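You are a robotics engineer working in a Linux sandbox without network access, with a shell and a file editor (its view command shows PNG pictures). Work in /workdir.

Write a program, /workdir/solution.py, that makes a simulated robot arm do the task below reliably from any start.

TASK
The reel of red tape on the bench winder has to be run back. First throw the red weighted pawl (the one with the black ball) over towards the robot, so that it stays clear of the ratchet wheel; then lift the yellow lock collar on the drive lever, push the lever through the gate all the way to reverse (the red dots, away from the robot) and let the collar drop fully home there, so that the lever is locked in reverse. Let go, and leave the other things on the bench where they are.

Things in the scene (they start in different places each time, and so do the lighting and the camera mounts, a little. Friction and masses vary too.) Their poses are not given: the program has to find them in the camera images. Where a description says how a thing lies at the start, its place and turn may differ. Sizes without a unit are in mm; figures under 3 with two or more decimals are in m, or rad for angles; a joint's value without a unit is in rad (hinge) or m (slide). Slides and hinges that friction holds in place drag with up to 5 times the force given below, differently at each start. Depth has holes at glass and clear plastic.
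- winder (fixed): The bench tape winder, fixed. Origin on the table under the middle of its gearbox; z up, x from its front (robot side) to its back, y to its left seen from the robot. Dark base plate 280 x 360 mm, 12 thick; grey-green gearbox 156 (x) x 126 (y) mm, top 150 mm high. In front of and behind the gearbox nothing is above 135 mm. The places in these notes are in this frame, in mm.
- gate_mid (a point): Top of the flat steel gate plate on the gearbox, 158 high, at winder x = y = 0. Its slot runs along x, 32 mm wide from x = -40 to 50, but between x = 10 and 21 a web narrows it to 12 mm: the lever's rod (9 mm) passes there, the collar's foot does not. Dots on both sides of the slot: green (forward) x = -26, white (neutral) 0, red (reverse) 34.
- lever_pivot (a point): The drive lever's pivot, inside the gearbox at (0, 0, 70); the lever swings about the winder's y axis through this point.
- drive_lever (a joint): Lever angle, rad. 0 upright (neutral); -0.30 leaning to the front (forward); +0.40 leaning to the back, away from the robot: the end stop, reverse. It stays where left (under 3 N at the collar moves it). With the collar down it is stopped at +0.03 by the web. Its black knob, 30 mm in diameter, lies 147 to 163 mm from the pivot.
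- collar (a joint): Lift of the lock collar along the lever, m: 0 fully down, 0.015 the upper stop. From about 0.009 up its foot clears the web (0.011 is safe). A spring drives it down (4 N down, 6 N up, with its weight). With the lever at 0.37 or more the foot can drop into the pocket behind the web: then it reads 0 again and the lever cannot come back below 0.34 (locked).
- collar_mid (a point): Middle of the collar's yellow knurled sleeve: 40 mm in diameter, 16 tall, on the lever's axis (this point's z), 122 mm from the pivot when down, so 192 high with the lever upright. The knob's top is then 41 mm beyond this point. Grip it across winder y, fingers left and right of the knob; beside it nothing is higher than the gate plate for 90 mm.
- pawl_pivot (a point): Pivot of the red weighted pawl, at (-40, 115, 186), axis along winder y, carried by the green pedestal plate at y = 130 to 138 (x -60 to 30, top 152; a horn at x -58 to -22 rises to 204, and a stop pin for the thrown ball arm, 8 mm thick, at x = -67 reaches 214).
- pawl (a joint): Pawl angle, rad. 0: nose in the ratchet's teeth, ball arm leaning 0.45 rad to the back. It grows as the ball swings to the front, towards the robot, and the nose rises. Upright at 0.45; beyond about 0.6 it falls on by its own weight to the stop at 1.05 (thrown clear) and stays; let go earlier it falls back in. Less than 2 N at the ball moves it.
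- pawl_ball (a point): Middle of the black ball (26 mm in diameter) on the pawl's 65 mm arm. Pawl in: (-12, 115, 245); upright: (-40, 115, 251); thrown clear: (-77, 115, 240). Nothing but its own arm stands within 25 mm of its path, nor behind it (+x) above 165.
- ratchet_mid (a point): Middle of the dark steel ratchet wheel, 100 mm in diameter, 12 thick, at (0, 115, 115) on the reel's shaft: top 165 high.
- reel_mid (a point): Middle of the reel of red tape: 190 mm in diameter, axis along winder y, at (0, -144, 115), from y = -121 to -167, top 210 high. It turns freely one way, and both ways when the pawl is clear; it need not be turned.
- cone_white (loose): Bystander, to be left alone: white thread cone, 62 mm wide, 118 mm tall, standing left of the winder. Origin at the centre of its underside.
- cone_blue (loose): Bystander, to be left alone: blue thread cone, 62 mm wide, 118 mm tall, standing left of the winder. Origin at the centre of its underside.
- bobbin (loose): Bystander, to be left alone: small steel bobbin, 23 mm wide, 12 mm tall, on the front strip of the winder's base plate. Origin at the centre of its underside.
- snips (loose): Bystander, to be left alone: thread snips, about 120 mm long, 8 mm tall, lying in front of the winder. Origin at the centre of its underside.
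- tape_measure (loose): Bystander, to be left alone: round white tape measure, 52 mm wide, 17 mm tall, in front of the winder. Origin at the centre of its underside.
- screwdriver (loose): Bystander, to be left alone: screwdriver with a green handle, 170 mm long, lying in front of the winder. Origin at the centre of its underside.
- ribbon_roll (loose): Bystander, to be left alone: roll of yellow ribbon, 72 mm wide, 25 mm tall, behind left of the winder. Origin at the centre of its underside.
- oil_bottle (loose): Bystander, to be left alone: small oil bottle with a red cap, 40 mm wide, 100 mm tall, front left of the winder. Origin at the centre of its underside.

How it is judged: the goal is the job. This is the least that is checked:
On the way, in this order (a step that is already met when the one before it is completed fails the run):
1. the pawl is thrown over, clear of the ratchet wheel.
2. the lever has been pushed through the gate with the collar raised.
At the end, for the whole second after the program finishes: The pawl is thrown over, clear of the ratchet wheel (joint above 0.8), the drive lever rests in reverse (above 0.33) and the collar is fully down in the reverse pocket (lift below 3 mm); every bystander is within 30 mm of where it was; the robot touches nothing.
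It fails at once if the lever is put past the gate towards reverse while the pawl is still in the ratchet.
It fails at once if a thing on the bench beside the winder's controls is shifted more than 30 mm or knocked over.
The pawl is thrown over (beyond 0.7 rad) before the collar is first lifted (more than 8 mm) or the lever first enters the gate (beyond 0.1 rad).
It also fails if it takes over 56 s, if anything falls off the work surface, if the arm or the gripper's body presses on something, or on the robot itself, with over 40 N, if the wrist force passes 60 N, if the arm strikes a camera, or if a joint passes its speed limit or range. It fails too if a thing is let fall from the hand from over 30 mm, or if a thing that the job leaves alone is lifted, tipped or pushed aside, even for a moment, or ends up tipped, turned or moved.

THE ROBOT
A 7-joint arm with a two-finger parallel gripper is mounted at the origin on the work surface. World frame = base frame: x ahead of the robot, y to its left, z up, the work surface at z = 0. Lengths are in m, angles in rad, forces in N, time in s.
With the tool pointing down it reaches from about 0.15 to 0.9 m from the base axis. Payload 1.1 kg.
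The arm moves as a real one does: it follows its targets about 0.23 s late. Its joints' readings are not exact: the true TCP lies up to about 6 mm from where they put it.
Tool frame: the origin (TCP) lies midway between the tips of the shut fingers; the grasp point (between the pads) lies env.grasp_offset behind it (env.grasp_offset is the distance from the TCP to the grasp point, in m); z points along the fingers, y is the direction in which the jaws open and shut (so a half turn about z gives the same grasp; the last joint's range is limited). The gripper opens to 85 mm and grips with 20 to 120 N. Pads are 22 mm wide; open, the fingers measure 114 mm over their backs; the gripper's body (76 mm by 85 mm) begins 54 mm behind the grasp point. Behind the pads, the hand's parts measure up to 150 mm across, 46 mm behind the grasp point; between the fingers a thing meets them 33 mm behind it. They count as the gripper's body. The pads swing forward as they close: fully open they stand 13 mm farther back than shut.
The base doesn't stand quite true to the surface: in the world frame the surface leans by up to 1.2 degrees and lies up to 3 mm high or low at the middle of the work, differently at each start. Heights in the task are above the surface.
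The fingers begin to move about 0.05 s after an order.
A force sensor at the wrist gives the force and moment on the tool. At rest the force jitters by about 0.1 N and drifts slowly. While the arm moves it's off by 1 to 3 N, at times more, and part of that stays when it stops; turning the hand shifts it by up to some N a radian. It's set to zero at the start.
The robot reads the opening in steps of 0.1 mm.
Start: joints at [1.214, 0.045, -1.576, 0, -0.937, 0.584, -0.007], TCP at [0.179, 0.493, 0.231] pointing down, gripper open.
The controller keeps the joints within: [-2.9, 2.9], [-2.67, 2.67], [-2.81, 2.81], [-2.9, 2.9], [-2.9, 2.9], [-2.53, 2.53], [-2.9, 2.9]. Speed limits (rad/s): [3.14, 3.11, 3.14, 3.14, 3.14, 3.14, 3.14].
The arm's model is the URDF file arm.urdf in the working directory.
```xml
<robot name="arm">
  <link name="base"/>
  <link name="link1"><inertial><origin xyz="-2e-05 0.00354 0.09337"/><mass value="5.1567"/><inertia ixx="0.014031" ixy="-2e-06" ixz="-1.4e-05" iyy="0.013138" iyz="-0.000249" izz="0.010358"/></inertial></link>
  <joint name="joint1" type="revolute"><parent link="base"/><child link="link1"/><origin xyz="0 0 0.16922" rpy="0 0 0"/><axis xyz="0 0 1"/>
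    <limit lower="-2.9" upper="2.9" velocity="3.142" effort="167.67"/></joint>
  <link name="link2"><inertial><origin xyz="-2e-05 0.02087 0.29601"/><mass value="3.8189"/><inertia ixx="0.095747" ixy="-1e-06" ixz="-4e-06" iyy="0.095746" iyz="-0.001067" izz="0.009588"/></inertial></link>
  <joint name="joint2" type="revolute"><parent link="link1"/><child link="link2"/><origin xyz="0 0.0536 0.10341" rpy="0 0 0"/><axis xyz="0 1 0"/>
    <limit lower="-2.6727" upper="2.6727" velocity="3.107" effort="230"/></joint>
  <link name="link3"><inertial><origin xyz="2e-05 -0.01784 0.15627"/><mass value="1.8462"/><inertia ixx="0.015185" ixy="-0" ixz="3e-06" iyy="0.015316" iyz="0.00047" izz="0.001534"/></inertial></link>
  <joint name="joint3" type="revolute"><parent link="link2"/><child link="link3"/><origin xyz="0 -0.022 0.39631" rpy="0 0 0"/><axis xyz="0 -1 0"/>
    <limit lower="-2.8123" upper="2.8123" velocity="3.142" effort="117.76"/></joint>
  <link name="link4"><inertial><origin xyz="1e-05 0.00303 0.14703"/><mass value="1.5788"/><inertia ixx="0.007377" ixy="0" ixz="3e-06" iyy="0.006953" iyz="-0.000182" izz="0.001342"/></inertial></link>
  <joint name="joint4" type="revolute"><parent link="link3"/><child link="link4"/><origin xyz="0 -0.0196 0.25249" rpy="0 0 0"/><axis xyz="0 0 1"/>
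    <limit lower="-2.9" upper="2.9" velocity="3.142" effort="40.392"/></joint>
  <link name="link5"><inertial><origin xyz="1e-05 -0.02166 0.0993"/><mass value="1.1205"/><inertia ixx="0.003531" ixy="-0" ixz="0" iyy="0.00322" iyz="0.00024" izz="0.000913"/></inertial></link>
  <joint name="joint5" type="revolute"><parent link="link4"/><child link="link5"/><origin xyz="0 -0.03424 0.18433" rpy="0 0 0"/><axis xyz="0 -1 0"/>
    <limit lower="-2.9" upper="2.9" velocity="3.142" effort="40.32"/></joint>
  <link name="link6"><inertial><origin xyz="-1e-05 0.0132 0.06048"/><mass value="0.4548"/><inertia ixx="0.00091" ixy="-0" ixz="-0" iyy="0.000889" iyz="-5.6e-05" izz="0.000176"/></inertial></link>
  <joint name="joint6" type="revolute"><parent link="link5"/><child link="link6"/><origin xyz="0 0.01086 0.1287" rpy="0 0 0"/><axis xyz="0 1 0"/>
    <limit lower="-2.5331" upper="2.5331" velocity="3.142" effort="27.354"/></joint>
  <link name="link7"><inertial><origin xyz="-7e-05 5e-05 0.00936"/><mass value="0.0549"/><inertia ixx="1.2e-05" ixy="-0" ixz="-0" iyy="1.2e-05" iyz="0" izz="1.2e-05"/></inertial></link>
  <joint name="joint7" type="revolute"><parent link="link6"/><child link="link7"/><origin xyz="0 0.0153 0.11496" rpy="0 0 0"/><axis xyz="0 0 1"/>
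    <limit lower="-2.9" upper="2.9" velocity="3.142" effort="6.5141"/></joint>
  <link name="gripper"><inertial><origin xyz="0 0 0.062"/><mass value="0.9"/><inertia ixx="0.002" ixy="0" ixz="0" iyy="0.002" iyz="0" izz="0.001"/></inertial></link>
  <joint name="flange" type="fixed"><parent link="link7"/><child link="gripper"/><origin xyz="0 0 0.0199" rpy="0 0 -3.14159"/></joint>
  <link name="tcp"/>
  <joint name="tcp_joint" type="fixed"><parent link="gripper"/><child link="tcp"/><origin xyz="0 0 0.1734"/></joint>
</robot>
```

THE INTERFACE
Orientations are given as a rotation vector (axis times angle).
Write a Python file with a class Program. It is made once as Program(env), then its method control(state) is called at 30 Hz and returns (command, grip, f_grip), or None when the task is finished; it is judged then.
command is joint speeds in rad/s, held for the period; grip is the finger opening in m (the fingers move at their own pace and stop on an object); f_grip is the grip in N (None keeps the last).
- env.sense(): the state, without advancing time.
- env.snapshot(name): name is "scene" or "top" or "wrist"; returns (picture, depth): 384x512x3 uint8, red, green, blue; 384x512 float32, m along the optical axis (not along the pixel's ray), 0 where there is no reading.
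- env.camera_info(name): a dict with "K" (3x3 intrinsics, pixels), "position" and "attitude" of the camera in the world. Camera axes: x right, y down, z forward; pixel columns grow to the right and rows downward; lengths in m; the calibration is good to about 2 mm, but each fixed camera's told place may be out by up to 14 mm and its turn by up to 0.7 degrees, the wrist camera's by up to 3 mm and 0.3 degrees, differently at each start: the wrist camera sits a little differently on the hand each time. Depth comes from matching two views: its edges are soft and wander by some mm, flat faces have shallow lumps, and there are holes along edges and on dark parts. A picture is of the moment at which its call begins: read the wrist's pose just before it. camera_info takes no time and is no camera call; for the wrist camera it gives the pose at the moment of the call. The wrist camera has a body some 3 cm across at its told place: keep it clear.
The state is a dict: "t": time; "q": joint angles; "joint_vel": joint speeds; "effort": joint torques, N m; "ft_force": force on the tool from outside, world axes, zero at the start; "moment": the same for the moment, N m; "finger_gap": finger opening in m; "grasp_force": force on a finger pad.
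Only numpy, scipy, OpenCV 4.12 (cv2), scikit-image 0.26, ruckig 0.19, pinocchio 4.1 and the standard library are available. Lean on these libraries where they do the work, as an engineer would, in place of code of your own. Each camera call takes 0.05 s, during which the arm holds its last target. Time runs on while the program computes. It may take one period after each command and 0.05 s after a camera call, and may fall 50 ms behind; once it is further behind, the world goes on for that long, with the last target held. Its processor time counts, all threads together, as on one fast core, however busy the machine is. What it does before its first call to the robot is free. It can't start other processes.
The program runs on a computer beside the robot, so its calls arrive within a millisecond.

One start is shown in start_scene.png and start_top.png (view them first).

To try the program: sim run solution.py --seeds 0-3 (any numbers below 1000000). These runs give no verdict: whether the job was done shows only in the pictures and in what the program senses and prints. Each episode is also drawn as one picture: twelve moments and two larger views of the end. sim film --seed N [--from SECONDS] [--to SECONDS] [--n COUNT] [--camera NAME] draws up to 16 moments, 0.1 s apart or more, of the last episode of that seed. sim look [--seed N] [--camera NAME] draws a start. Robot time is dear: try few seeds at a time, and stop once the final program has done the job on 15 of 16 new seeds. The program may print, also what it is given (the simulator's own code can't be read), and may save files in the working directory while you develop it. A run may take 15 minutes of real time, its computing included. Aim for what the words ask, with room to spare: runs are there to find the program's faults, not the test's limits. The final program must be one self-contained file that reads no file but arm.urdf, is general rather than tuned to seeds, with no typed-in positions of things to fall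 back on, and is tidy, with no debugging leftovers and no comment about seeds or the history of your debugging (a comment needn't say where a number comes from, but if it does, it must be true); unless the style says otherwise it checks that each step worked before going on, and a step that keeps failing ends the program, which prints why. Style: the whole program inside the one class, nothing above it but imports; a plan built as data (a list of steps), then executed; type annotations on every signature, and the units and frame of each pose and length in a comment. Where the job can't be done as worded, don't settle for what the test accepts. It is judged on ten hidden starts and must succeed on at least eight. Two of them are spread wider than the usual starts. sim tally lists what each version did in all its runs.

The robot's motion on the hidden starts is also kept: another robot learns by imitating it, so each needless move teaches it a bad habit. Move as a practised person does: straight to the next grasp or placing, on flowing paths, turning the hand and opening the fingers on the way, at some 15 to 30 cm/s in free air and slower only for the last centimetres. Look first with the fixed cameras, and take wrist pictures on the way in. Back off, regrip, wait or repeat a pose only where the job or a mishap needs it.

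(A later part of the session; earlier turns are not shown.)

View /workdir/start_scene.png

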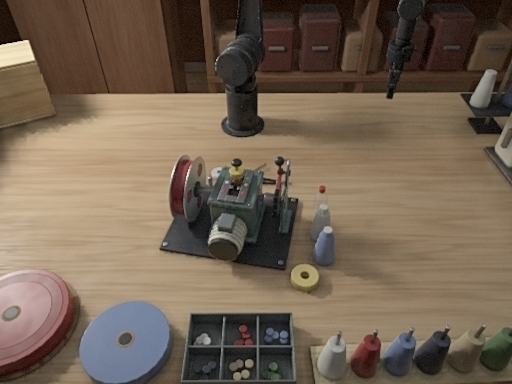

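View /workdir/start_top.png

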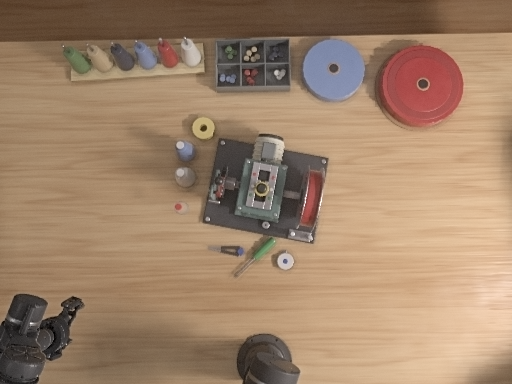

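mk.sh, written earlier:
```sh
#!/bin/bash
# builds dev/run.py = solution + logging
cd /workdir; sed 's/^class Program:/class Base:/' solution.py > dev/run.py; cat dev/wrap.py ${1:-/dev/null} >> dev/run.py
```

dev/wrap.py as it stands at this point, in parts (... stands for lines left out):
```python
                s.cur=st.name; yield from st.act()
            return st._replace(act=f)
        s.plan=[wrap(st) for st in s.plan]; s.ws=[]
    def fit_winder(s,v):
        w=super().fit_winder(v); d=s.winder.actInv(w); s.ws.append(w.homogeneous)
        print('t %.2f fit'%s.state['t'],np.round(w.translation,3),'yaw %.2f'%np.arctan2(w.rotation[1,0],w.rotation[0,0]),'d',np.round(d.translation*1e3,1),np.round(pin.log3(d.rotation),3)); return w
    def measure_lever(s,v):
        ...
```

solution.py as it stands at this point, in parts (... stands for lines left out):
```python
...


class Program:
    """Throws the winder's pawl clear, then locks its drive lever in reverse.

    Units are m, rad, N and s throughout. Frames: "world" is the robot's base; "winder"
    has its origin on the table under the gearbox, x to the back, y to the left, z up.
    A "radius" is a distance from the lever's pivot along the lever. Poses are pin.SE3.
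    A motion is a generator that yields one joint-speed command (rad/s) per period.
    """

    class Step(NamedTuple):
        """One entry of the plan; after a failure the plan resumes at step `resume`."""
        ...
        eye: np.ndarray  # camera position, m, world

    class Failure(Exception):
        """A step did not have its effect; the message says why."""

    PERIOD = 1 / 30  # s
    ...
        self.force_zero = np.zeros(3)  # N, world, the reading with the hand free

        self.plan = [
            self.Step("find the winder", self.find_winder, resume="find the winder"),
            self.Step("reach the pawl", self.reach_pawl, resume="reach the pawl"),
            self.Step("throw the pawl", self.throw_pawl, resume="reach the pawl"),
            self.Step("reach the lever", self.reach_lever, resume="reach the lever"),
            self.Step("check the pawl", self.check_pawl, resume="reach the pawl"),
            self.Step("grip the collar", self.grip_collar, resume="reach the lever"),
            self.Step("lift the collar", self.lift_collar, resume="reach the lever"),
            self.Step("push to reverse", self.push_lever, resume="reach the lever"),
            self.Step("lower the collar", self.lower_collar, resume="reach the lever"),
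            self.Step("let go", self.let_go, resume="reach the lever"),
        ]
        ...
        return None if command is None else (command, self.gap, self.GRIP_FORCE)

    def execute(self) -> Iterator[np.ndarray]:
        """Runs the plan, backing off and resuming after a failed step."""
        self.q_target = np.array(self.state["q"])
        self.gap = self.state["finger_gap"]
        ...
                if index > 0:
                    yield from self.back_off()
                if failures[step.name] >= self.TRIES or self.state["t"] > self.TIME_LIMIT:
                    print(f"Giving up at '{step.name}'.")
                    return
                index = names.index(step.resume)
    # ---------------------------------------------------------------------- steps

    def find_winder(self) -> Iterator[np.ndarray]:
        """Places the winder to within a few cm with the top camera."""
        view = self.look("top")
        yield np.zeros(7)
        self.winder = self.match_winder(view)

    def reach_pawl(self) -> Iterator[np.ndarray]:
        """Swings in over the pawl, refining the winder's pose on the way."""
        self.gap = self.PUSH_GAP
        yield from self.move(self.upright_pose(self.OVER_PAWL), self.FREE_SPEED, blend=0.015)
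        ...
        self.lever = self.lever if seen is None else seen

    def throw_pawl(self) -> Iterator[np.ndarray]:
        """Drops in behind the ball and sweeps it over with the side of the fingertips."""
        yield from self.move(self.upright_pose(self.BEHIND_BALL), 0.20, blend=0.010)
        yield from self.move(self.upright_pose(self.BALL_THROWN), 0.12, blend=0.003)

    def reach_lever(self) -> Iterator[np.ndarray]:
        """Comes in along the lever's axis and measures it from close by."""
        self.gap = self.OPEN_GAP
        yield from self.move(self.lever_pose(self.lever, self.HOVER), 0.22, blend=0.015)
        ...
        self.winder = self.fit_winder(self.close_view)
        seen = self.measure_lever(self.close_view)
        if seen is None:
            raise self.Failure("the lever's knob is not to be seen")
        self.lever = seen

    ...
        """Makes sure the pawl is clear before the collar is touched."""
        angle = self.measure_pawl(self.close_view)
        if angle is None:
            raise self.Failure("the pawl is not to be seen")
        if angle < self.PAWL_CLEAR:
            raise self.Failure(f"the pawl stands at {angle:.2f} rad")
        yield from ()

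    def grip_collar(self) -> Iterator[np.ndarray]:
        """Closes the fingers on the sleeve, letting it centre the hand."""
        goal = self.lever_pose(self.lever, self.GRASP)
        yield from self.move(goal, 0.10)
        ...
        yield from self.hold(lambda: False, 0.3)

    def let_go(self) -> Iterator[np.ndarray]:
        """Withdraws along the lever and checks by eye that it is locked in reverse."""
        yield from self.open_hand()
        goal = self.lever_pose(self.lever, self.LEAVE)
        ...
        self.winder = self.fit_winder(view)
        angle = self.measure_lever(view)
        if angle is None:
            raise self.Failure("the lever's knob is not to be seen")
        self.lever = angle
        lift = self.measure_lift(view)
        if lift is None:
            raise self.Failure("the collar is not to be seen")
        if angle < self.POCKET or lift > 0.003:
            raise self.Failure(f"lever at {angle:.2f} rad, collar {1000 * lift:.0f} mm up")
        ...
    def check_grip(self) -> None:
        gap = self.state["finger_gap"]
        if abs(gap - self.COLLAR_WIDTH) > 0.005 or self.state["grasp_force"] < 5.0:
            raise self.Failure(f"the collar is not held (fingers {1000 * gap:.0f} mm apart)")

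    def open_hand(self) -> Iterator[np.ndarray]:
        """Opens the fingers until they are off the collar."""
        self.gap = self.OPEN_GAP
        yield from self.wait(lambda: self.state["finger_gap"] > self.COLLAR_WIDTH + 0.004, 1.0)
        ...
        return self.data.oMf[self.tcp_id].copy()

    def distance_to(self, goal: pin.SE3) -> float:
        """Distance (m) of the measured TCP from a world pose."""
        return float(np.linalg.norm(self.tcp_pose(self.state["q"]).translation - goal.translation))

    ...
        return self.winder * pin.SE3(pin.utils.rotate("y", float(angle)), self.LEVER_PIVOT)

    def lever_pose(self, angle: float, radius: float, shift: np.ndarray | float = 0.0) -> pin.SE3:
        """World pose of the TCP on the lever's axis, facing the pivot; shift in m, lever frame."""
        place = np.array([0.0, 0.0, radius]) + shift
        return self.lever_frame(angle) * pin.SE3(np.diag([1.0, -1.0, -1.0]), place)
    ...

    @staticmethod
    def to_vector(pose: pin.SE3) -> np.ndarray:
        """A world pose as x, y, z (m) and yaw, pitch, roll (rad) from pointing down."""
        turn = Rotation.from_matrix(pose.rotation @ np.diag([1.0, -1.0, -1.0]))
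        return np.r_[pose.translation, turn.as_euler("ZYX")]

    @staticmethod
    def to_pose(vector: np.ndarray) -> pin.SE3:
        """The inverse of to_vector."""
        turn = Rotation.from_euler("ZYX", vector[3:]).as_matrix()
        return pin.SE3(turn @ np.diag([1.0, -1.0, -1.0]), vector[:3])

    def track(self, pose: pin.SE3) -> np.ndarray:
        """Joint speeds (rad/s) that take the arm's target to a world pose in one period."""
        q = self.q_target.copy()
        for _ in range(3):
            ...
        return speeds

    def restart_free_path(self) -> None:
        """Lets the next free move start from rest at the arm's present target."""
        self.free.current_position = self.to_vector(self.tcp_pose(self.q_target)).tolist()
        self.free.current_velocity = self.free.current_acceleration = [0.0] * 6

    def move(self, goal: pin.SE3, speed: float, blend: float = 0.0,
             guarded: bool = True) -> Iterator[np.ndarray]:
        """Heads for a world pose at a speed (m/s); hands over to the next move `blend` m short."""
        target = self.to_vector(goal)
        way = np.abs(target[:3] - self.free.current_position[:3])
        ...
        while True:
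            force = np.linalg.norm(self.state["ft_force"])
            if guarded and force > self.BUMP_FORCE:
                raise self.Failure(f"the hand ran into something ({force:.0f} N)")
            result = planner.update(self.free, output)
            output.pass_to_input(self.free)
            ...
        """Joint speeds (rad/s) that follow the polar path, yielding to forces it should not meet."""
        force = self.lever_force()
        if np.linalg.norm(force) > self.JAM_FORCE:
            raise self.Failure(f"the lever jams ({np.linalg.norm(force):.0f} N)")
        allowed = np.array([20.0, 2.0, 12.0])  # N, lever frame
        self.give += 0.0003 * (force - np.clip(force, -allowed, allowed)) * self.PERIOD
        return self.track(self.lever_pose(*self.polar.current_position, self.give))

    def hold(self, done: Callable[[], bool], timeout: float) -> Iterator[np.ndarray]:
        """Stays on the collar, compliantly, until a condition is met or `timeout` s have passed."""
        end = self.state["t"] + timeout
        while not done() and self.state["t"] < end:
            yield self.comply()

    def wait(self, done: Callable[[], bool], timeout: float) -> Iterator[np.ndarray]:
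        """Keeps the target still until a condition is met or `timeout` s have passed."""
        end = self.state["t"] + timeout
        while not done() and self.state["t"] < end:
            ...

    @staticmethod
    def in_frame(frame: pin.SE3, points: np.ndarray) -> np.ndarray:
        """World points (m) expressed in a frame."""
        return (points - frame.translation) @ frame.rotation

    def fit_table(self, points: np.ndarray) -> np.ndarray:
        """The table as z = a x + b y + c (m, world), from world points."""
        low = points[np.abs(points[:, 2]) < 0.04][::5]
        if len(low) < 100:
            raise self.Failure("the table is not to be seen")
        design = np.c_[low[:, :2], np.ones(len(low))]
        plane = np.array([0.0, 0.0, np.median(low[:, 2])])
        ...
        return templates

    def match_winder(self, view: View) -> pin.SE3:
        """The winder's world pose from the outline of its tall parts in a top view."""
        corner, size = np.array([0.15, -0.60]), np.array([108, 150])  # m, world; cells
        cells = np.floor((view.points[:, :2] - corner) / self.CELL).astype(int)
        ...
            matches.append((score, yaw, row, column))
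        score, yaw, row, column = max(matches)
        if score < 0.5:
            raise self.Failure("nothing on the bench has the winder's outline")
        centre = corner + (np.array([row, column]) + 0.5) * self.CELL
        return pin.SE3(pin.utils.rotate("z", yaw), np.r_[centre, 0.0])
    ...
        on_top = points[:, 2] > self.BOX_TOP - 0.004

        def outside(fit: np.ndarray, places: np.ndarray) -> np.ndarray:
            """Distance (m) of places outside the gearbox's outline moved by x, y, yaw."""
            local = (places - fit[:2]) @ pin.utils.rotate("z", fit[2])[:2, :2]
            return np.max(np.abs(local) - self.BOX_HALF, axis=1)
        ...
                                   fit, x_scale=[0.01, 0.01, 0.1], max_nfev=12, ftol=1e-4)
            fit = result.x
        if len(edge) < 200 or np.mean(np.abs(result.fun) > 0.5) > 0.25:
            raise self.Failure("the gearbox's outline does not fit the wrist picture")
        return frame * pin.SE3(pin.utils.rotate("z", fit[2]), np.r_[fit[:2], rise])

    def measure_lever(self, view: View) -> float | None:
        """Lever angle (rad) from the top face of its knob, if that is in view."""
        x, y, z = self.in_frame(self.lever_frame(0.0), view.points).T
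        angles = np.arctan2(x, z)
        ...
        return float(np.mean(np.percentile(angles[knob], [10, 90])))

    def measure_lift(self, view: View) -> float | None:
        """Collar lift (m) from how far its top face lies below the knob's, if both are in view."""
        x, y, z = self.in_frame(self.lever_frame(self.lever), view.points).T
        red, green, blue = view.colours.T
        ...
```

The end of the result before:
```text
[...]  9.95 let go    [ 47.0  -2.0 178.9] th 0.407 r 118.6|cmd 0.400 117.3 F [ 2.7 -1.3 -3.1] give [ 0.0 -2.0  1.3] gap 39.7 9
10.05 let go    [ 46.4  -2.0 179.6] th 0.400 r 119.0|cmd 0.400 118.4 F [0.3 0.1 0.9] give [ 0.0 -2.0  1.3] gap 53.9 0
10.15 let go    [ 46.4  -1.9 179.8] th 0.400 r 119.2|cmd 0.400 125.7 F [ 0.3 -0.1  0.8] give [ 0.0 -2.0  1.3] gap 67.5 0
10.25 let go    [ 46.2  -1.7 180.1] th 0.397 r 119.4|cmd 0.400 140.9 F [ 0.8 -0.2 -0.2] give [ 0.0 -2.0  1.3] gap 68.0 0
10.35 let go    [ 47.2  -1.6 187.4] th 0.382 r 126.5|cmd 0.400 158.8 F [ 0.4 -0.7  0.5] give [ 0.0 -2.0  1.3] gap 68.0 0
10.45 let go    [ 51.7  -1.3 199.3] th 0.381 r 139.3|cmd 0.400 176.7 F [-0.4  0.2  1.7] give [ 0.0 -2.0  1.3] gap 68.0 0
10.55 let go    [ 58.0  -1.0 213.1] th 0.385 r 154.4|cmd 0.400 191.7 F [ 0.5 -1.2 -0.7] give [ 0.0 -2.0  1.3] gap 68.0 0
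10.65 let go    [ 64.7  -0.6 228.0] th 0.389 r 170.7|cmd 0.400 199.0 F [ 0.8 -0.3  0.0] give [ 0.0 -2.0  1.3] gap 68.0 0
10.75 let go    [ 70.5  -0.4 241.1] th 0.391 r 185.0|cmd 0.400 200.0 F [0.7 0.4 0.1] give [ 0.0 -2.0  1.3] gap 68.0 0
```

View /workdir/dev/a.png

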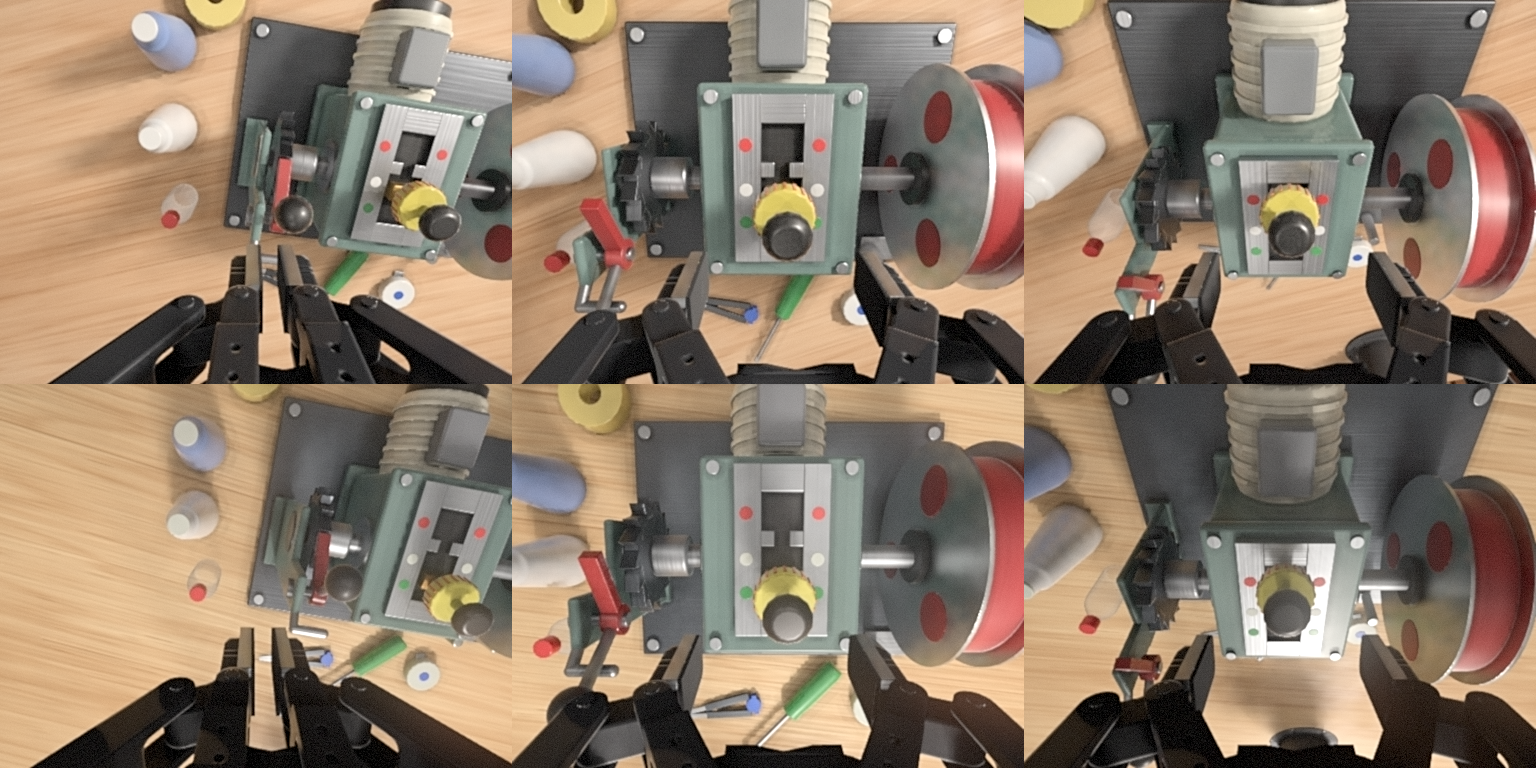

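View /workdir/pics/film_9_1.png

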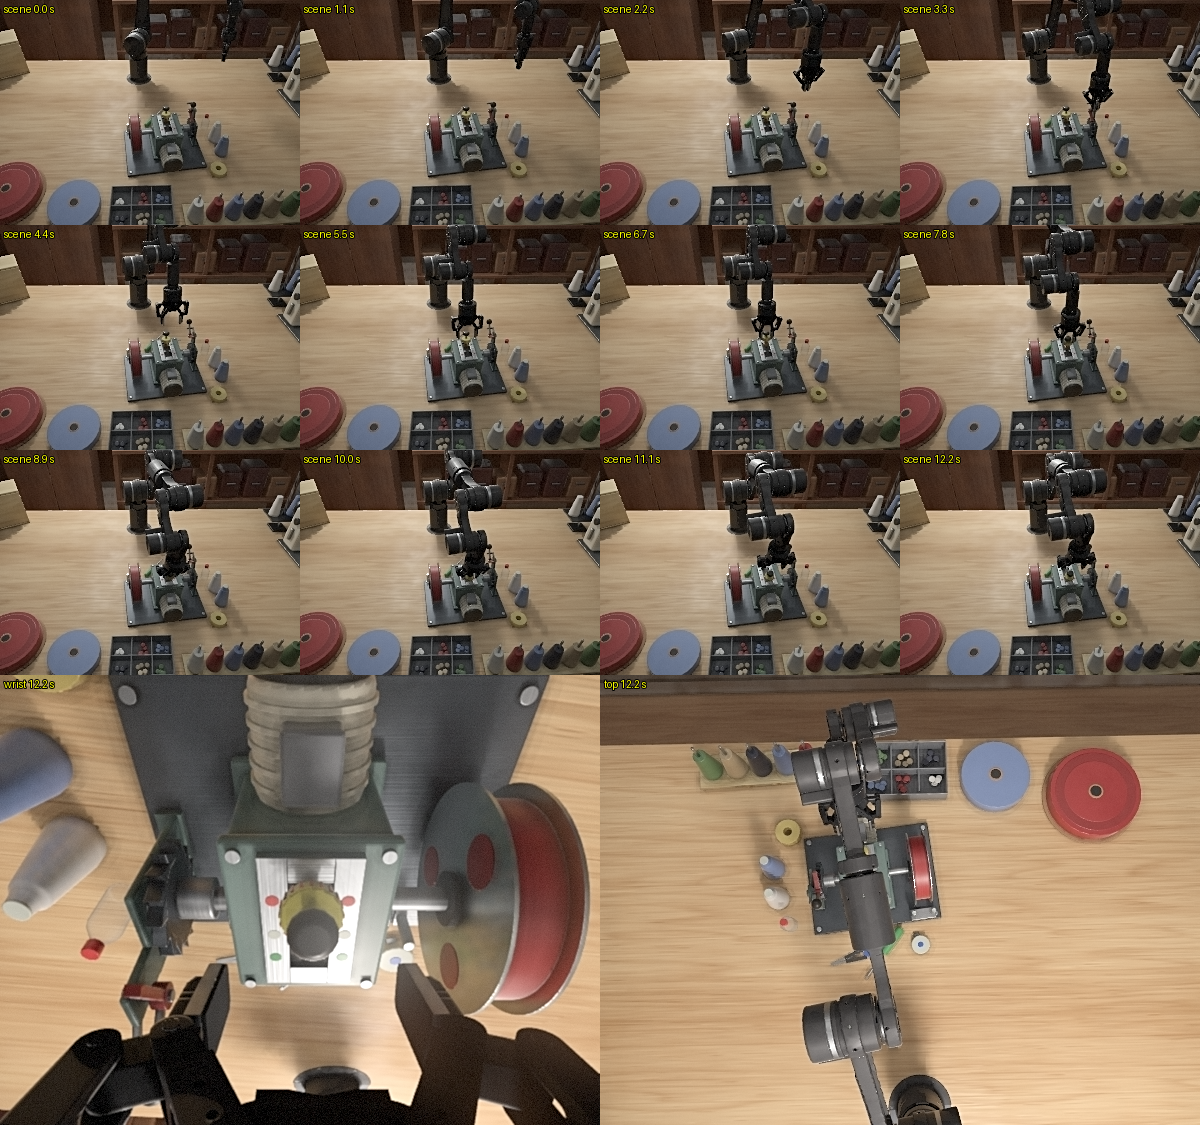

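```bash
cd /workdir; cat > solution.py <<'E'
from collections.abc import Callable, Iterator
from typing import Any, NamedTuple

import cv2
import numpy as np
import pinocchio as pin
from ruckig import InputParameter, OutputParameter, Result, Ruckig, Synchronization
from scipy.optimize import least_squares
from scipy.spatial.transform import Rotation
from scipy.special import expit


class Program:
    """Throws the winder's pawl clear, then locks its drive lever in reverse.

    Units are m, rad, N and s. Frames: "world" is the robot's base; "winder" has its origin
    on the table under the gearbox, x to the back, y to the left, z up; "lever" has its
    origin at the lever's pivot, y as the winder's, z along the lever. A "radius" is a
    distance (m) from that pivot. Every motion is a generator that yields one command
    (joint speeds, rad/s) per period.
    """

    class Step(NamedTuple):
        """One entry of the plan; after it has failed, the plan resumes at step `resume`."""
        name: str
        act: Callable[[], Iterator[np.ndarray]]
        resume: str

    class View(NamedTuple):
        """What a depth picture shows."""
        points: np.ndarray  # (n, 3), m, world
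        eye: np.ndarray  # camera position, m, world

    class Failure(Exception):
        """A step did not have its effect; the message says why."""

    PERIOD = 1 / 30  # s
    TRIES = 3  # failures of one step that end the program
    LAST_RETRY = 42.0  # s, no retry starts later than this
    DOWN = np.diag([1.0, -1.0, -1.0])  # tool attitude: fingers along -z, jaws along y
    CELL = 0.008  # m, cell of the plan view in which the winder is first sought

    # The winder's build: m, winder frame; angles in rad.
    PLATE_HALF = np.array([0.140, 0.180])  # half length and half width of the base plate
    BOX_HALF = np.array([0.078, 0.063])  # the same of the gearbox
    REEL_HALF = np.array([0.090, 0.023])  # the same of the reel at the gearbox's height
    REEL_Y = -0.144
    BOX_TOP = 0.150
    GATE_TOP = 0.158
    LEVER_PIVOT = np.array([0.0, 0.0, 0.070])
    PAWL_PIVOT = np.array([-0.040, 0.115, 0.186])
    NOSE_SLOPE = -0.50  # slope of the top face of the pawl's nose with the pawl in
    NOSE_OFFSET = 0.006  # distance of that face from the pawl's pivot
    PAWL_CLEAR = 0.85  # least pawl angle that counts as thrown
    REVERSE = 0.40  # lever angle at the end stop
    BEHIND_WEB = 0.30  # beyond this lever angle, a collar that is down is in the pocket
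    COLLAR_TOP = 0.130  # radius of the collar's top face when down
    KNOB_TOP = 0.163  # radius of the knob's top face
    COLLAR_WIDTH = 0.040
    COLLAR_STROKE = 0.015
    COLLAR_CLEAR = 0.011  # lift at which the collar's foot safely clears the web
    COLLAR_HOME = 0.003  # greatest lift that counts as down

    # Places of the TCP for the pawl: m, winder frame, hand pointing down.
    OVER_PAWL = np.array([0.036, 0.110, 0.315])
    BEHIND_BALL = np.array([0.024, 0.115, 0.233])
    BALL_THROWN = np.array([-0.046, 0.115, 0.236])

    # Radii of the TCP on the lever's axis, m.
    HOVER = 0.198  # fingertips clear above the knob
    LOOK = 0.165  # where the close picture is taken on the way down
    GRASP = 0.116  # pads on the sleeve, the knob short of the hand's inner parts

    # Finger openings, m.
    PUSH_GAP = 0.008
    OPEN_GAP = 0.068

    # Forces, N.
    LIGHT_GRIP = 20.0  # while the collar is seated: closing pads also press it down
    FIRM_GRIP = 40.0
    STOP_FORCE = 6.0  # rise over the lever's drag that marks the end stop
    BUMP_FORCE = 25.0  # ends a move in free air
    JAM_FORCE = np.array([30.0, 35.0, 35.0])  # lever frame, ends a move with the collar held
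    # Least and greatest force on the hand (N, lever frame) before it gives way.
    NEUTRAL = (np.array([-25.0, -2.0, -8.0]), np.array([25.0, 2.0, 8.0]))
    PULLING = (np.array([-25.0, -2.0, -13.0]), np.array([25.0, 2.0, -9.0]))  # on the upper stop
    GIVE_RATE = 0.0005  # m/s per N of excess
    GIVE_LIMIT = 0.008  # m

    def __init__(self, env: Any) -> None:
        self.env = env
        self.model = pin.buildModelFromUrdf("arm.urdf")
        self.data = self.model.createData()
        self.tcp_id = self.model.getFrameId("tcp")
        self.templates = self.make_templates()

        self.state: dict[str, Any] = {}
        self.q_target = np.zeros(7)  # rad, the integral of the commands
        self.gap = self.OPEN_GAP  # m, commanded finger opening
        self.grip = self.LIGHT_GRIP  # N
        self.free = InputParameter(6)  # free path: TCP x, y, z (m), yaw, pitch, roll (rad), world
        self.polar = InputParameter(2)  # path with the collar held: lever angle (rad), radius (m)
        self.give = np.zeros(3)  # m, lever frame, offset of the hand from that path
        self.force_zero = np.zeros(3)  # N, world, the reading with the hand free

        self.winder = pin.SE3.Identity()  # winder frame in the world
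        self.lever = -0.15  # rad, lever angle: the middle of its free range until it is seen
        self.lift = 0.0  # m, collar lift as last seen
        self.seat = self.GRASP  # m, measured TCP radius at which the held collar is down
        self.close_view = self.View(np.zeros((0, 3)), np.zeros(3))

        self.plan = [
            self.Step("find the winder", self.find_winder, resume="find the winder"),
            self.Step("reach the pawl", self.reach_pawl, resume="reach the pawl"),
            self.Step("throw the pawl", self.throw_pawl, resume="reach the pawl"),
            self.Step("reach the lever", self.reach_lever, resume="reach the lever"),
            self.Step("check the pawl", self.check_pawl, resume="reach the pawl"),
            self.Step("grip the collar", self.grip_collar, resume="reach the lever"),
            self.Step("lift the collar", self.lift_collar, resume="reach the lever"),
            self.Step("push to reverse", self.push_lever, resume="reach the lever"),
            self.Step("lower the collar", self.lower_collar, resume="reach the lever"),
            self.Step("let go", self.let_go, resume="reach the lever"),
        ]
        self.run = self.execute()

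    # ------------------------------------------------------------------ execution

    def control(self, state: dict[str, Any]) -> tuple[np.ndarray, float, float] | None:
        """Joint speeds (rad/s), finger opening (m) and grip (N); None when finished."""
        self.state = state
        command = next(self.run, None)
        return None if command is None else (command, self.gap, self.grip)

    def execute(self) -> Iterator[np.ndarray]:
        """Runs the plan, backing off and resuming after a failed step."""
        self.q_target = np.array(self.state["q"])
        self.gap = self.state["finger_gap"]
        self.restart_free_path()
        names = [step.name for step in self.plan]
        failures = dict.fromkeys(names, 0)
        index = 0
        while index < len(self.plan):
            step = self.plan[index]
            try:
                yield from step.act()
                index += 1
            except self.Failure as failure:
                print(f"'{step.name}' failed: {failure}.")
                failures[step.name] += 1
                if index > 0:
                    yield from self.back_off()
                if failures[step.name] >= self.TRIES or self.state["t"] > self.LAST_RETRY:
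                    print(f"Giving up at '{step.name}'.")
                    return
                index = names.index(step.resume)

    def back_off(self) -> Iterator[np.ndarray]:
        """Takes the load off the hand, lets go and draws back along the fingers."""
        goal = self.tcp_pose(self.state["q"])
        yield self.track(goal)
        if self.gap > self.PUSH_GAP:
            yield from self.open_hand()
        self.restart_free_path()
        height = self.winder.actInv(goal.translation)[2]
        goal.translation -= goal.rotation[:, 2] * max(self.OVER_PAWL[2] - height, 0.0)
        yield from self.move(goal, 0.15, guarded=False)
        yield from self.wait(lambda: self.distance_to(goal) < 0.010, 1.0)

    # ---------------------------------------------------------------------- steps

    def find_winder(self) -> Iterator[np.ndarray]:
        """Places the winder to within a few cm with the top camera."""
        view = self.look("top")
        yield np.zeros(7)
        self.winder = self.match_winder(view)

    def reach_pawl(self) -> Iterator[np.ndarray]:
        """Swings in over the pawl, refining the winder's pose on the way."""
        self.gap = self.PUSH_GAP
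        yield from self.move(self.upright_pose(self.OVER_PAWL), 0.28, blend=0.015)
        view = self.look("wrist")
        self.winder = self.fit_winder(view, self.stand_on_table(view))
        angle = self.measure_lever(view)
        if angle is not None:
            self.lever = angle

    def throw_pawl(self) -> Iterator[np.ndarray]:
        """Drops in behind the ball and sweeps it over with the side of the fingertips."""
        yield from self.move(self.upright_pose(self.BEHIND_BALL), 0.20, blend=0.010)
        yield from self.move(self.upright_pose(self.BALL_THROWN), 0.12, blend=0.003)

    def reach_lever(self) -> Iterator[np.ndarray]:
        """Comes in along the lever's axis and measures it from close by."""
        self.gap, self.grip = self.OPEN_GAP, self.LIGHT_GRIP
        yield from self.move(self.lever_pose(self.lever, self.HOVER), 0.22, blend=0.012)
        yield from self.move(self.lever_pose(self.lever, self.GRASP), 0.09,
                             blend=self.LOOK - self.GRASP)
        self.close_view = self.inspect_lever()

    def check_pawl(self) -> Iterator[np.ndarray]:
        """Makes sure, in the close picture, that the pawl is clear before the collar is touched."""
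        angle = self.measure_pawl(self.close_view)
        if angle is None:
            raise self.Failure("the pawl is not to be seen")
        if angle < self.PAWL_CLEAR:
            raise self.Failure(f"the pawl stands at {angle:.2f} rad")
        yield from ()

    def grip_collar(self) -> Iterator[np.ndarray]:
        """Closes the fingers on the sleeve, letting it centre the hand."""
        lift = self.lift if self.lift > self.COLLAR_HOME else 0.0
        goal = self.lever_pose(self.lever, self.GRASP + lift)
        yield from self.move(goal, 0.09)
        self.gap = self.COLLAR_WIDTH + 0.016
        yield from self.wait(lambda: self.distance_to(goal) < 0.003, 0.6)
        self.force_zero = np.array(self.state["ft_force"])
        self.give = np.zeros(3)
        self.restart_polar_path(self.lever, self.GRASP + lift)
        self.gap = self.COLLAR_WIDTH - 0.015
        yield from self.hold(self.NEUTRAL, self.holds_collar, 1.0)
        self.check_grip()
        self.seat = self.hand_polar()[1] - lift
        self.give[2] = self.seat - self.GRASP

    def lift_collar(self) -> Iterator[np.ndarray]:
        """Draws the collar up to its upper stop."""
        def clear() -> bool:
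            return self.hand_polar()[1] - self.seat > self.COLLAR_CLEAR

        yield from self.swing(self.lever, self.GRASP + self.COLLAR_STROKE, self.NEUTRAL)
        self.grip = self.FIRM_GRIP
        yield from self.hold(self.PULLING, clear, 2.0)
        self.check_grip()
        if not clear():
            raise self.Failure("the collar does not come up")

    def push_lever(self) -> Iterator[np.ndarray]:
        """Swings the lever through the gate, then on slowly until the end stop is felt."""
        radius, creep = self.GRASP + self.COLLAR_STROKE, 0.10  # m, rad/s
        drag = []  # N
        for command in self.swing(self.REVERSE + 0.02, radius, self.PULLING, end_rate=creep):
            drag.append(-self.lever_force()[0])
            yield command
        threshold = max(np.median(drag), 0.0) + self.STOP_FORCE
        for command in self.swing(self.REVERSE + 0.16, radius, self.PULLING, rate=creep):
            yield command
            if -self.lever_force()[0] > threshold:
                break
        else:
            raise self.Failure("the end stop is not felt")
        self.check_grip()
        self.lever = self.hand_polar()[0]
        if self.lever < self.BEHIND_WEB:
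            raise self.Failure(f"the lever sticks at {self.lever:.2f} rad")

    def lower_collar(self) -> Iterator[np.ndarray]:
        """Sets the collar down into the pocket, with the lever kept on its stop."""
        top = self.hand_polar()[1]

        def dropped() -> float:
            return top - self.hand_polar()[1]

        def home() -> bool:
            return dropped() > self.COLLAR_STROKE - 0.001 or self.lever_force()[2] > 2.0

        self.give[2] = 0.0
        self.restart_polar_path(self.lever + 0.01, top)
        yield from self.swing(self.lever + 0.01, top - self.COLLAR_STROKE - 0.002, self.NEUTRAL)
        yield from self.hold(self.NEUTRAL, home, 0.5)
        if dropped() < self.COLLAR_STROKE / 2:
            raise self.Failure("the collar does not go down")

    def let_go(self) -> Iterator[np.ndarray]:
        """Withdraws along the lever and checks by eye that it is locked in reverse."""
        yield from self.open_hand()
        self.restart_free_path()
        goal = self.lever_pose(self.lever, self.HOVER, self.give)
        yield from self.move(goal, 0.18)
        yield from self.wait(lambda: self.distance_to(goal) < 0.010, 1.0)
        self.inspect_lever()
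        report = f"lever at {self.lever:.2f} rad, collar lift {1000 * self.lift:.1f} mm"
        if self.lever < self.BEHIND_WEB or self.lift > self.COLLAR_HOME:
            raise self.Failure(report)
        print(f"Locked in reverse: {report}.")

    def inspect_lever(self) -> View:
        """Updates the winder's pose, the lever's angle and the collar's lift from the wrist."""
        view = self.look("wrist")
        self.winder = self.fit_winder(view, self.winder)
        angle = self.measure_lever(view)
        if angle is None:
            raise self.Failure("the lever's knob is not to be seen")
        self.lever = angle
        lift = self.measure_lift(view)
        if lift is None:
            raise self.Failure("the collar is not to be seen")
        self.lift = lift
        return view

    def holds_collar(self) -> bool:
        """Whether the pads press on something as wide as the sleeve."""
        return (abs(self.state["finger_gap"] - self.COLLAR_WIDTH) < 0.005
                and self.state["grasp_force"] > self.LIGHT_GRIP / 2)

    def check_grip(self) -> None:
        """Fails the step unless the sleeve is between the pads."""
        if not self.holds_collar():
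            gap = self.state["finger_gap"]
            raise self.Failure(f"the collar is not held (fingers {1000 * gap:.0f} mm apart)")

    def open_hand(self) -> Iterator[np.ndarray]:
        """Opens the fingers until they are off the collar."""
        self.gap = self.OPEN_GAP
        yield from self.wait(lambda: self.state["finger_gap"] > self.COLLAR_WIDTH + 0.004, 1.0)

    # ------------------------------------------------------------------- geometry

    def tcp_pose(self, q: np.ndarray) -> pin.SE3:
        """World pose of the TCP for joint angles q (rad)."""
        pin.framesForwardKinematics(self.model, self.data, q)
        return self.data.oMf[self.tcp_id].copy()

    def distance_to(self, goal: pin.SE3) -> float:
        """Distance (m) of the measured TCP from a world pose."""
        return float(np.linalg.norm(self.tcp_pose(self.state["q"]).translation - goal.translation))

    def hand_polar(self) -> tuple[float, float]:
        """Angle (rad) and radius (m) of the measured TCP about the lever's pivot."""
        x, _, z = self.lever_frame(0.0).actInv(self.tcp_pose(self.state["q"]).translation)
        return float(np.arctan2(x, z)), float(np.hypot(x, z))

    def upright_pose(self, place: np.ndarray) -> pin.SE3:
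        """World pose of the TCP pointing down at a place (m, winder frame)."""
        return self.winder * pin.SE3(self.DOWN, place)

    def lever_frame(self, angle: float) -> pin.SE3:
        """The lever frame in the world, for a lever angle (rad)."""
        return self.winder * pin.SE3(pin.utils.rotate("y", float(angle)), self.LEVER_PIVOT)

    def lever_pose(self, angle: float, radius: float, shift: np.ndarray | float = 0.0) -> pin.SE3:
        """World pose of the TCP on the lever's axis, facing the pivot; shift in m, lever frame."""
        return self.lever_frame(angle) * pin.SE3(self.DOWN, np.array([0.0, 0.0, radius]) + shift)

    def lever_force(self) -> np.ndarray:
        """Force (N, lever frame) that the collar exerts on the hand."""
        frame = self.lever_frame(self.hand_polar()[0])
        return frame.rotation.T @ (self.state["ft_force"] - self.force_zero)

    def to_vector(self, pose: pin.SE3) -> np.ndarray:
        """A world pose as x, y, z (m) and yaw, pitch, roll (rad) from pointing down."""
        turn = Rotation.from_matrix(pose.rotation @ self.DOWN)
        return np.r_[pose.translation, turn.as_euler("ZYX")]

    def to_pose(self, vector: np.ndarray) -> pin.SE3:
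        """The inverse of to_vector."""
        return pin.SE3(Rotation.from_euler("ZYX", vector[3:]).as_matrix() @ self.DOWN, vector[:3])

    @staticmethod
    def in_frame(frame: pin.SE3, points: np.ndarray) -> np.ndarray:
        """World points (m) expressed in a frame."""
        return (points - frame.translation) @ frame.rotation

    # --------------------------------------------------------------------- motion

    def track(self, pose: pin.SE3) -> np.ndarray:
        """Joint speeds (rad/s) that take the arm's target to a world pose in one period."""
        q = self.q_target.copy()
        for _ in range(3):
            now = self.tcp_pose(q)
            error = np.r_[pose.translation - now.translation,
                          pin.log3(pose.rotation @ now.rotation.T)]
            jacobian = pin.computeFrameJacobian(self.model, self.data, q, self.tcp_id,
                                                pin.LOCAL_WORLD_ALIGNED)
            q += jacobian.T @ np.linalg.solve(jacobian @ jacobian.T + 1e-4 * np.eye(6), error)
        q = np.clip(q, self.model.lowerPositionLimit + 0.05, self.model.upperPositionLimit - 0.05)
        speeds = (q - self.q_target) / self.PERIOD
        speeds /= max(1.0, np.max(np.abs(speeds) / (0.6 * self.model.velocityLimit)))
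        self.q_target = self.q_target + speeds * self.PERIOD
        return speeds

    def restart_free_path(self) -> None:
        """Lets the next free move start from rest at the arm's present target."""
        self.free.current_position = self.to_vector(self.tcp_pose(self.q_target)).tolist()
        self.free.current_velocity = self.free.current_acceleration = [0.0] * 6

    def restart_polar_path(self, angle: float, radius: float) -> None:
        """Lets the next swing start from rest at a lever angle (rad) and a radius (m)."""
        self.polar.current_position = [angle, radius]
        self.polar.current_velocity = self.polar.current_acceleration = [0.0, 0.0]

    def move(self, goal: pin.SE3, speed: float, blend: float = 0.0,
             guarded: bool = True) -> Iterator[np.ndarray]:
        """Heads for a world pose at a speed (m/s); hands over to the next move `blend` m short."""
        target = self.to_vector(goal)
        way = np.abs(target[:3] - self.free.current_position[:3])
        share = np.maximum(way / max(np.linalg.norm(way), 1e-6), 0.4)
        self.free.target_position = target.tolist()
        self.free.max_velocity = [*(speed * share), 1.2, 0.9, 0.9]
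        self.free.max_acceleration = [0.8] * 3 + [3.0] * 3
        self.free.max_jerk = [6.0] * 3 + [25.0] * 3
        self.free.synchronization = Synchronization.Phase
        planner, output = Ruckig(6, self.PERIOD), OutputParameter(6)
        while True:
            force = np.linalg.norm(self.state["ft_force"])
            if guarded and force > self.BUMP_FORCE:
                raise self.Failure(f"the hand ran into something ({force:.0f} N)")
            result = planner.update(self.free, output)
            output.pass_to_input(self.free)
            vector = np.array(output.new_position)
            yield self.track(self.to_pose(vector))
            if result != Result.Working or np.linalg.norm((vector - target)[:3]) < blend:
                return

    def swing(self, angle: float, radius: float, band: tuple[np.ndarray, np.ndarray],
              rate: float = 0.55, end_rate: float = 0.0) -> Iterator[np.ndarray]:
        """Takes the held collar to a lever angle (rad) and a TCP radius (m); rates in rad/s."""
        self.polar.target_position = [angle, radius]
        self.polar.target_velocity = [end_rate, 0.0]
        self.polar.max_velocity = [rate, 0.05]
        self.polar.max_acceleration = [1.5, 0.3]
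        self.polar.max_jerk = [10.0, 4.0]
        planner, output = Ruckig(2, self.PERIOD), OutputParameter(2)
        result = Result.Working
        while result == Result.Working:
            result = planner.update(self.polar, output)
            output.pass_to_input(self.polar)
            yield self.comply(band)

    def comply(self, band: tuple[np.ndarray, np.ndarray]) -> np.ndarray:
        """Joint speeds (rad/s) along the polar path, giving way to forces outside a band (N)."""
        force = self.lever_force()
        if np.any(np.abs(force) > self.JAM_FORCE):
            raise self.Failure(f"the lever jams ({np.linalg.norm(force):.0f} N)")
        self.give += self.GIVE_RATE * (force - np.clip(force, *band)) * self.PERIOD
        self.give = np.clip(self.give, -self.GIVE_LIMIT, self.GIVE_LIMIT)
        return self.track(self.lever_pose(*self.polar.current_position, self.give))

    def hold(self, band: tuple[np.ndarray, np.ndarray], done: Callable[[], bool],
             timeout: float) -> Iterator[np.ndarray]:
        """Stays on the collar, compliantly, until a condition is met or `timeout` s have passed."""
        end = self.state["t"] + timeout
        while not done() and self.state["t"] < end:
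            yield self.comply(band)

    def wait(self, done: Callable[[], bool], timeout: float) -> Iterator[np.ndarray]:
        """Keeps the target still until a condition is met or `timeout` s have passed."""
        end = self.state["t"] + timeout
        while not done() and self.state["t"] < end:
            yield np.zeros(7)

    # --------------------------------------------------------------------- vision

    def look(self, camera: str) -> View:
        """Takes a depth picture and lifts every second pixel of every second row into the world."""
        info = self.env.camera_info(camera)
        _, depth = self.env.snapshot(camera)
        rows, columns = 2 * np.array(np.nonzero(depth[::2, ::2] > 0))
        rays = np.c_[columns, rows, np.ones(len(rows))] @ np.linalg.inv(info["K"]).T
        turn = Rotation.from_rotvec(info["attitude"]).as_matrix()
        eye = np.array(info["position"])
        return self.View((rays * depth[rows, columns, None]) @ turn.T + eye, eye)

    def fit_table(self, points: np.ndarray) -> np.ndarray:
        """The table as z = a x + b y + c (m, world), from world points."""
        low = points[np.abs(points[:, 2]) < 0.04][::5]
        if len(low) < 100:
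            raise self.Failure("the table is not to be seen")
        design = np.c_[low[:, :2], np.ones(len(low))]
        plane = np.array([0.0, 0.0, np.median(low[:, 2])])
        for tolerance in (0.020, 0.008, 0.005, 0.004):  # m
            near = np.abs(low[:, 2] - design @ plane) < tolerance
            plane = np.linalg.lstsq(design[near], low[near, 2], rcond=None)[0]
        return plane

    def make_templates(self) -> list[tuple[float, np.ndarray]]:
        """Plan views of the winder for each yaw (rad): positive where tall, negative where low."""
        grid = np.mgrid[-26:27, -26:27] * self.CELL
        templates = []
        for yaw in np.arange(-1.4, 1.41, 0.05):
            x = np.cos(yaw) * grid[0] + np.sin(yaw) * grid[1]  # m, winder frame
            y = np.cos(yaw) * grid[1] - np.sin(yaw) * grid[0]
            box = (np.abs(x) < self.BOX_HALF[0]) & (np.abs(y) < self.BOX_HALF[1])
            reel = (np.abs(x) < self.REEL_HALF[0]) & (np.abs(y - self.REEL_Y) < self.REEL_HALF[1])
            around = (np.abs(x) < 0.11) & (y > -0.19) & (y < 0.095)
            template = np.where(box | reel, 1.0, -1.0 * around) / np.sum(box | reel)
            templates.append((float(yaw), template.astype(np.float32)))
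        return templates

    def match_winder(self, view: View) -> pin.SE3:
        """The winder's world pose from the outline of its tall parts in a top view."""
        corner, size = np.array([0.15, -0.60]), np.array([108, 150])  # area: m, world; cells
        cells = np.floor((view.points[:, :2] - corner) / self.CELL).astype(int)
        inside = np.all((cells >= 0) & (cells < size), axis=1)
        points, cells = view.points[inside], cells[inside]
        plane = self.fit_table(points)
        height = points[:, 2] - points[:, :2] @ plane[:2] - plane[2]  # m above the table
        tall = np.zeros(size, np.float32)
        tall[tuple(cells[(height > 0.135) & (height < 0.28)].T)] = 1.0
        matches = []
        for yaw, template in self.templates:
            scores = cv2.filter2D(tall, -1, template, borderType=cv2.BORDER_CONSTANT)
            _, score, _, (column, row) = cv2.minMaxLoc(scores)
            matches.append((score, yaw, row, column))
        score, yaw, row, column = max(matches)
        if score < 0.4:
            raise self.Failure("nothing on the bench has the winder's outline")
        centre = corner + (np.array([row, column]) + 0.5) * self.CELL
        return pin.SE3(pin.utils.rotate("z", yaw), np.r_[centre, 0.0])

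    def stand_on_table(self, view: View) -> pin.SE3:
        """The winder's world pose with the height and lean of the table seen around it."""
        local = self.in_frame(self.winder, view.points)
        around = np.any(np.abs(local[:, :2]) > self.PLATE_HALF + 0.02, axis=1)
        plane = self.fit_table(view.points[around])
        up = np.r_[-plane[:2], 1.0]
        up /= np.linalg.norm(up)
        left = np.cross(up, self.winder.rotation[:, 0])
        left /= np.linalg.norm(left)
        centre = self.winder.translation[:2]
        return pin.SE3(np.c_[np.cross(left, up), left, up],
                       np.r_[centre, centre @ plane[:2] + plane[2]])

    def fit_winder(self, view: View, guess: pin.SE3) -> pin.SE3:
        """Refines a world pose of the winder in x, y, z and yaw from the gearbox's top."""
        points, eye = self.in_frame(guess, view.points), guess.actInv(view.eye)  # m, winder

        # The gearbox's top and the gate plate together give the height.
        levels = points[np.all(np.abs(points[:, :2]) < self.BOX_HALF + 0.01, axis=1), 2]
        levels = levels[np.abs(levels - self.BOX_TOP) < 0.025][::4]
        if len(levels) < 100:
            raise self.Failure("the gearbox is not where it was expected")
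        rises = np.arange(-0.012, 0.012, 0.00025)
        off = levels - rises[:, None]
        off = np.minimum(np.abs(off - self.BOX_TOP), np.abs(off - self.GATE_TOP))
        rise = rises[np.argmin(np.sum(np.minimum(off, 0.003) ** 2, axis=1))]
        points[:, 2] -= rise
        eye[2] -= rise

        # A ray that gets down to that height either ends on the top or passes beside it.
        points = points[points[:, 2] < self.GATE_TOP + 0.004]
        reach = (self.BOX_TOP - eye[2]) / (points[:, 2] - eye[2])
        spots = eye[:2] + (points[:, :2] - eye[:2]) * reach[:, None]
        on_top = points[:, 2] > self.BOX_TOP - 0.003

        def outside(fit: np.ndarray, places: np.ndarray) -> np.ndarray:
            """Distance (m) of places outside the gearbox's outline moved by x, y, yaw."""
            local = (places - fit[:2]) @ pin.utils.rotate("z", fit[2])[:2, :2]
            return np.max(np.abs(local) - self.BOX_HALF, axis=1)

        def misfit(fit: np.ndarray, chosen: np.ndarray, blur: float) -> np.ndarray:
            """Per chosen ray, how far the outline, blurred by `blur` m, disagrees with it."""
            return expit(-outside(fit, spots[chosen]) / blur) - on_top[chosen]

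        fit = np.zeros(3)
        for width, blur, stride in ((0.035, 0.006, 7), (0.008, 0.0015, 1)):  # m, m, rays
            edge = np.flatnonzero(np.abs(outside(fit, spots)) < width)[::stride]
            if len(edge) < 100:
                raise self.Failure("too little of the gearbox's outline is in view")
            result = least_squares(misfit, fit, args=(edge, blur), x_scale=[0.01, 0.01, 0.1],
                                   max_nfev=12, ftol=1e-4)
            fit = result.x
        if np.mean(np.abs(result.fun) > 0.5) > 0.25:
            raise self.Failure("the gearbox's outline does not fit the wrist picture")
        return guess * pin.SE3(pin.utils.rotate("z", fit[2]), np.r_[fit[:2], rise])

    def measure_lever(self, view: View) -> float | None:
        """Lever angle (rad) from the top face of its knob, if that is in view."""
        x, y, z = self.in_frame(self.lever_frame(0.0), view.points).T
        angles = np.arctan2(x, z)
        knob = ((np.abs(np.hypot(x, z) - self.KNOB_TOP) < 0.004) & (np.abs(y) < 0.018)
                & (np.abs(angles - 0.05) < 0.5))
        if knob.sum() < 40:
            return None
        knob &= np.abs(angles - np.percentile(angles[knob], 50, method="nearest")) < 0.12
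        return float(np.mean(np.percentile(angles[knob], [10, 90])))

    def measure_lift(self, view: View) -> float | None:
        """Collar lift (m) from how far its top face lies below the knob's, if both are in view."""
        x, y, z = self.in_frame(self.lever_frame(self.lever), view.points).T
        off_axis = np.hypot(x, y)
        knob = (off_axis < 0.009) & (np.abs(z - self.KNOB_TOP) < 0.006)
        collar = ((off_axis > 0.010) & (off_axis < 0.018)
                  & (np.abs(z - self.COLLAR_TOP - self.COLLAR_STROKE / 2) < 0.012))
        if knob.sum() < 10 or collar.sum() < 10:
            return None
        return float(self.KNOB_TOP - self.COLLAR_TOP - np.median(z[knob]) + np.median(z[collar]))

    def measure_pawl(self, view: View) -> float | None:
        """Pawl angle (rad) at which most points lie on the top of its nose, if that is in view."""
        x, y, z = (self.in_frame(self.winder, view.points) - self.PAWL_PIVOT).T
        reach = np.hypot(x, z)
        near = (np.abs(y) < 0.009) & (reach > 0.018) & (reach < 0.045) & (x > 0.0)
        angles = (np.arctan2(z[near], x[near]) - np.arcsin(self.NOSE_OFFSET / reach[near])
                  - self.NOSE_SLOPE)
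        candidates = np.arange(-0.1, 1.25, 0.01)
        support = np.sum(np.abs(angles - candidates[:, None]) < 0.05, axis=1)
        return float(candidates[np.argmax(support)]) if support.max() >= 15 else None
E
sed -i 's/def fit_winder(s,v):/def fit_winder(s,v,g):/; s/super().fit_winder(v)/super().fit_winder(v,g)/' dev/wrap.py; dev/mk.sh
cat > dev/off2.py <<'E'
import sys,pickle,glob,time;sys.path.insert(0,'.')
from solution import *
np.set_printoptions(precision=1,suppress=True,linewidth=200)
class E:
    def camera_info(s,n): return s.ci
    def snapshot(s,n): return s.p,s.z
e=E();p=Program(e)
for f in sorted(glob.glob('dev/L_*.pkl')):
    log,pics,ws=pickle.load(open(f,'rb'));print(f)
    for i,(tag,e.p,e.z,e.ci) in enumerate(pics):
        t=time.process_time();v=p.look(tag)
        if i==0: p.winder=p.match_winder(v);continue
        W0=p.winder;p.winder=p.fit_winder(v,p.stand_on_table(v) if i==1 else p.winder)
        l=p.measure_lever(v);p.lever=l or 0;lf=p.measure_lift(v);pw=p.measure_pawl(v);t=time.process_time()-t
        # red dots as an independent reference
        K=e.ci['K'];vv,uu=np.nonzero(e.z>0);z=e.z[vv,uu];P=np.c_[(uu-K[0,2])/K[0,0]*z,(vv-K[1,2])/K[1,1]*z,z]@Rotation.from_rotvec(e.ci['attitude']).as_matrix().T+e.ci['position']
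        Q=p.in_frame(p.winder,P)*1e3;c=e.p[vv,uu].astype(float);k=(c[:,0]-c[:,1]>40)&(abs(Q[:,0]-34)<12)&(abs(Q[:,2]-158)<4)
        ds=[Q[k&(abs(Q[:,1]-s*27)<9)] for s in (1,-1)]
        d=W0.actInv(p.winder);print('  d',(d.act(np.array([0,0,.158]))-[0,0,.158])*1e3,'dots',(ds[0].mean(0)+ds[1].mean(0))/2-[34,0,158] if min(map(len,ds)) else None,'lever',l and round(l,3),'lift',lf and round(lf*1e3,1),'pawl',pw and round(pw,2),'cpu',round(t,3))
E
python dev/off2.py
```

```text
dev/L_0.585_0.017.pkl
  d [-6.5 -1.9 -0.2] dots [ 0.6 -1.5  0.5] lever -0.049 lift 0.3 pawl -0.04 cpu 0.032
  d [ 1.1 -2.6  1. ] dots [0.3 0.  0.4] lever -0.05 lift 0.5 pawl 0.99 cpu 0.117
  d [ 3.   0.  -1.8] dots [-1.4 -0.5  0.8] lever 0.36 lift 0.5 pawl 0.98 cpu 0.106
dev/L_0.626_0.139.pkl
  d [  9.6 -17.1  -6.1] dots [-0.2 -2.1  0.4] lever -0.186 lift -0.1 pawl -0.06 cpu 0.032
  d [ 0.6 -1.7  1.2] dots [ 0.3 -0.6  0.2] lever -0.183 lift 0.4 pawl 0.98 cpu 0.157
  d [ 2.2 -0.  -2.3] dots [-1.6 -0.   0.8] lever 0.382 lift 0.1 pawl 0.99 cpu 0.105
```

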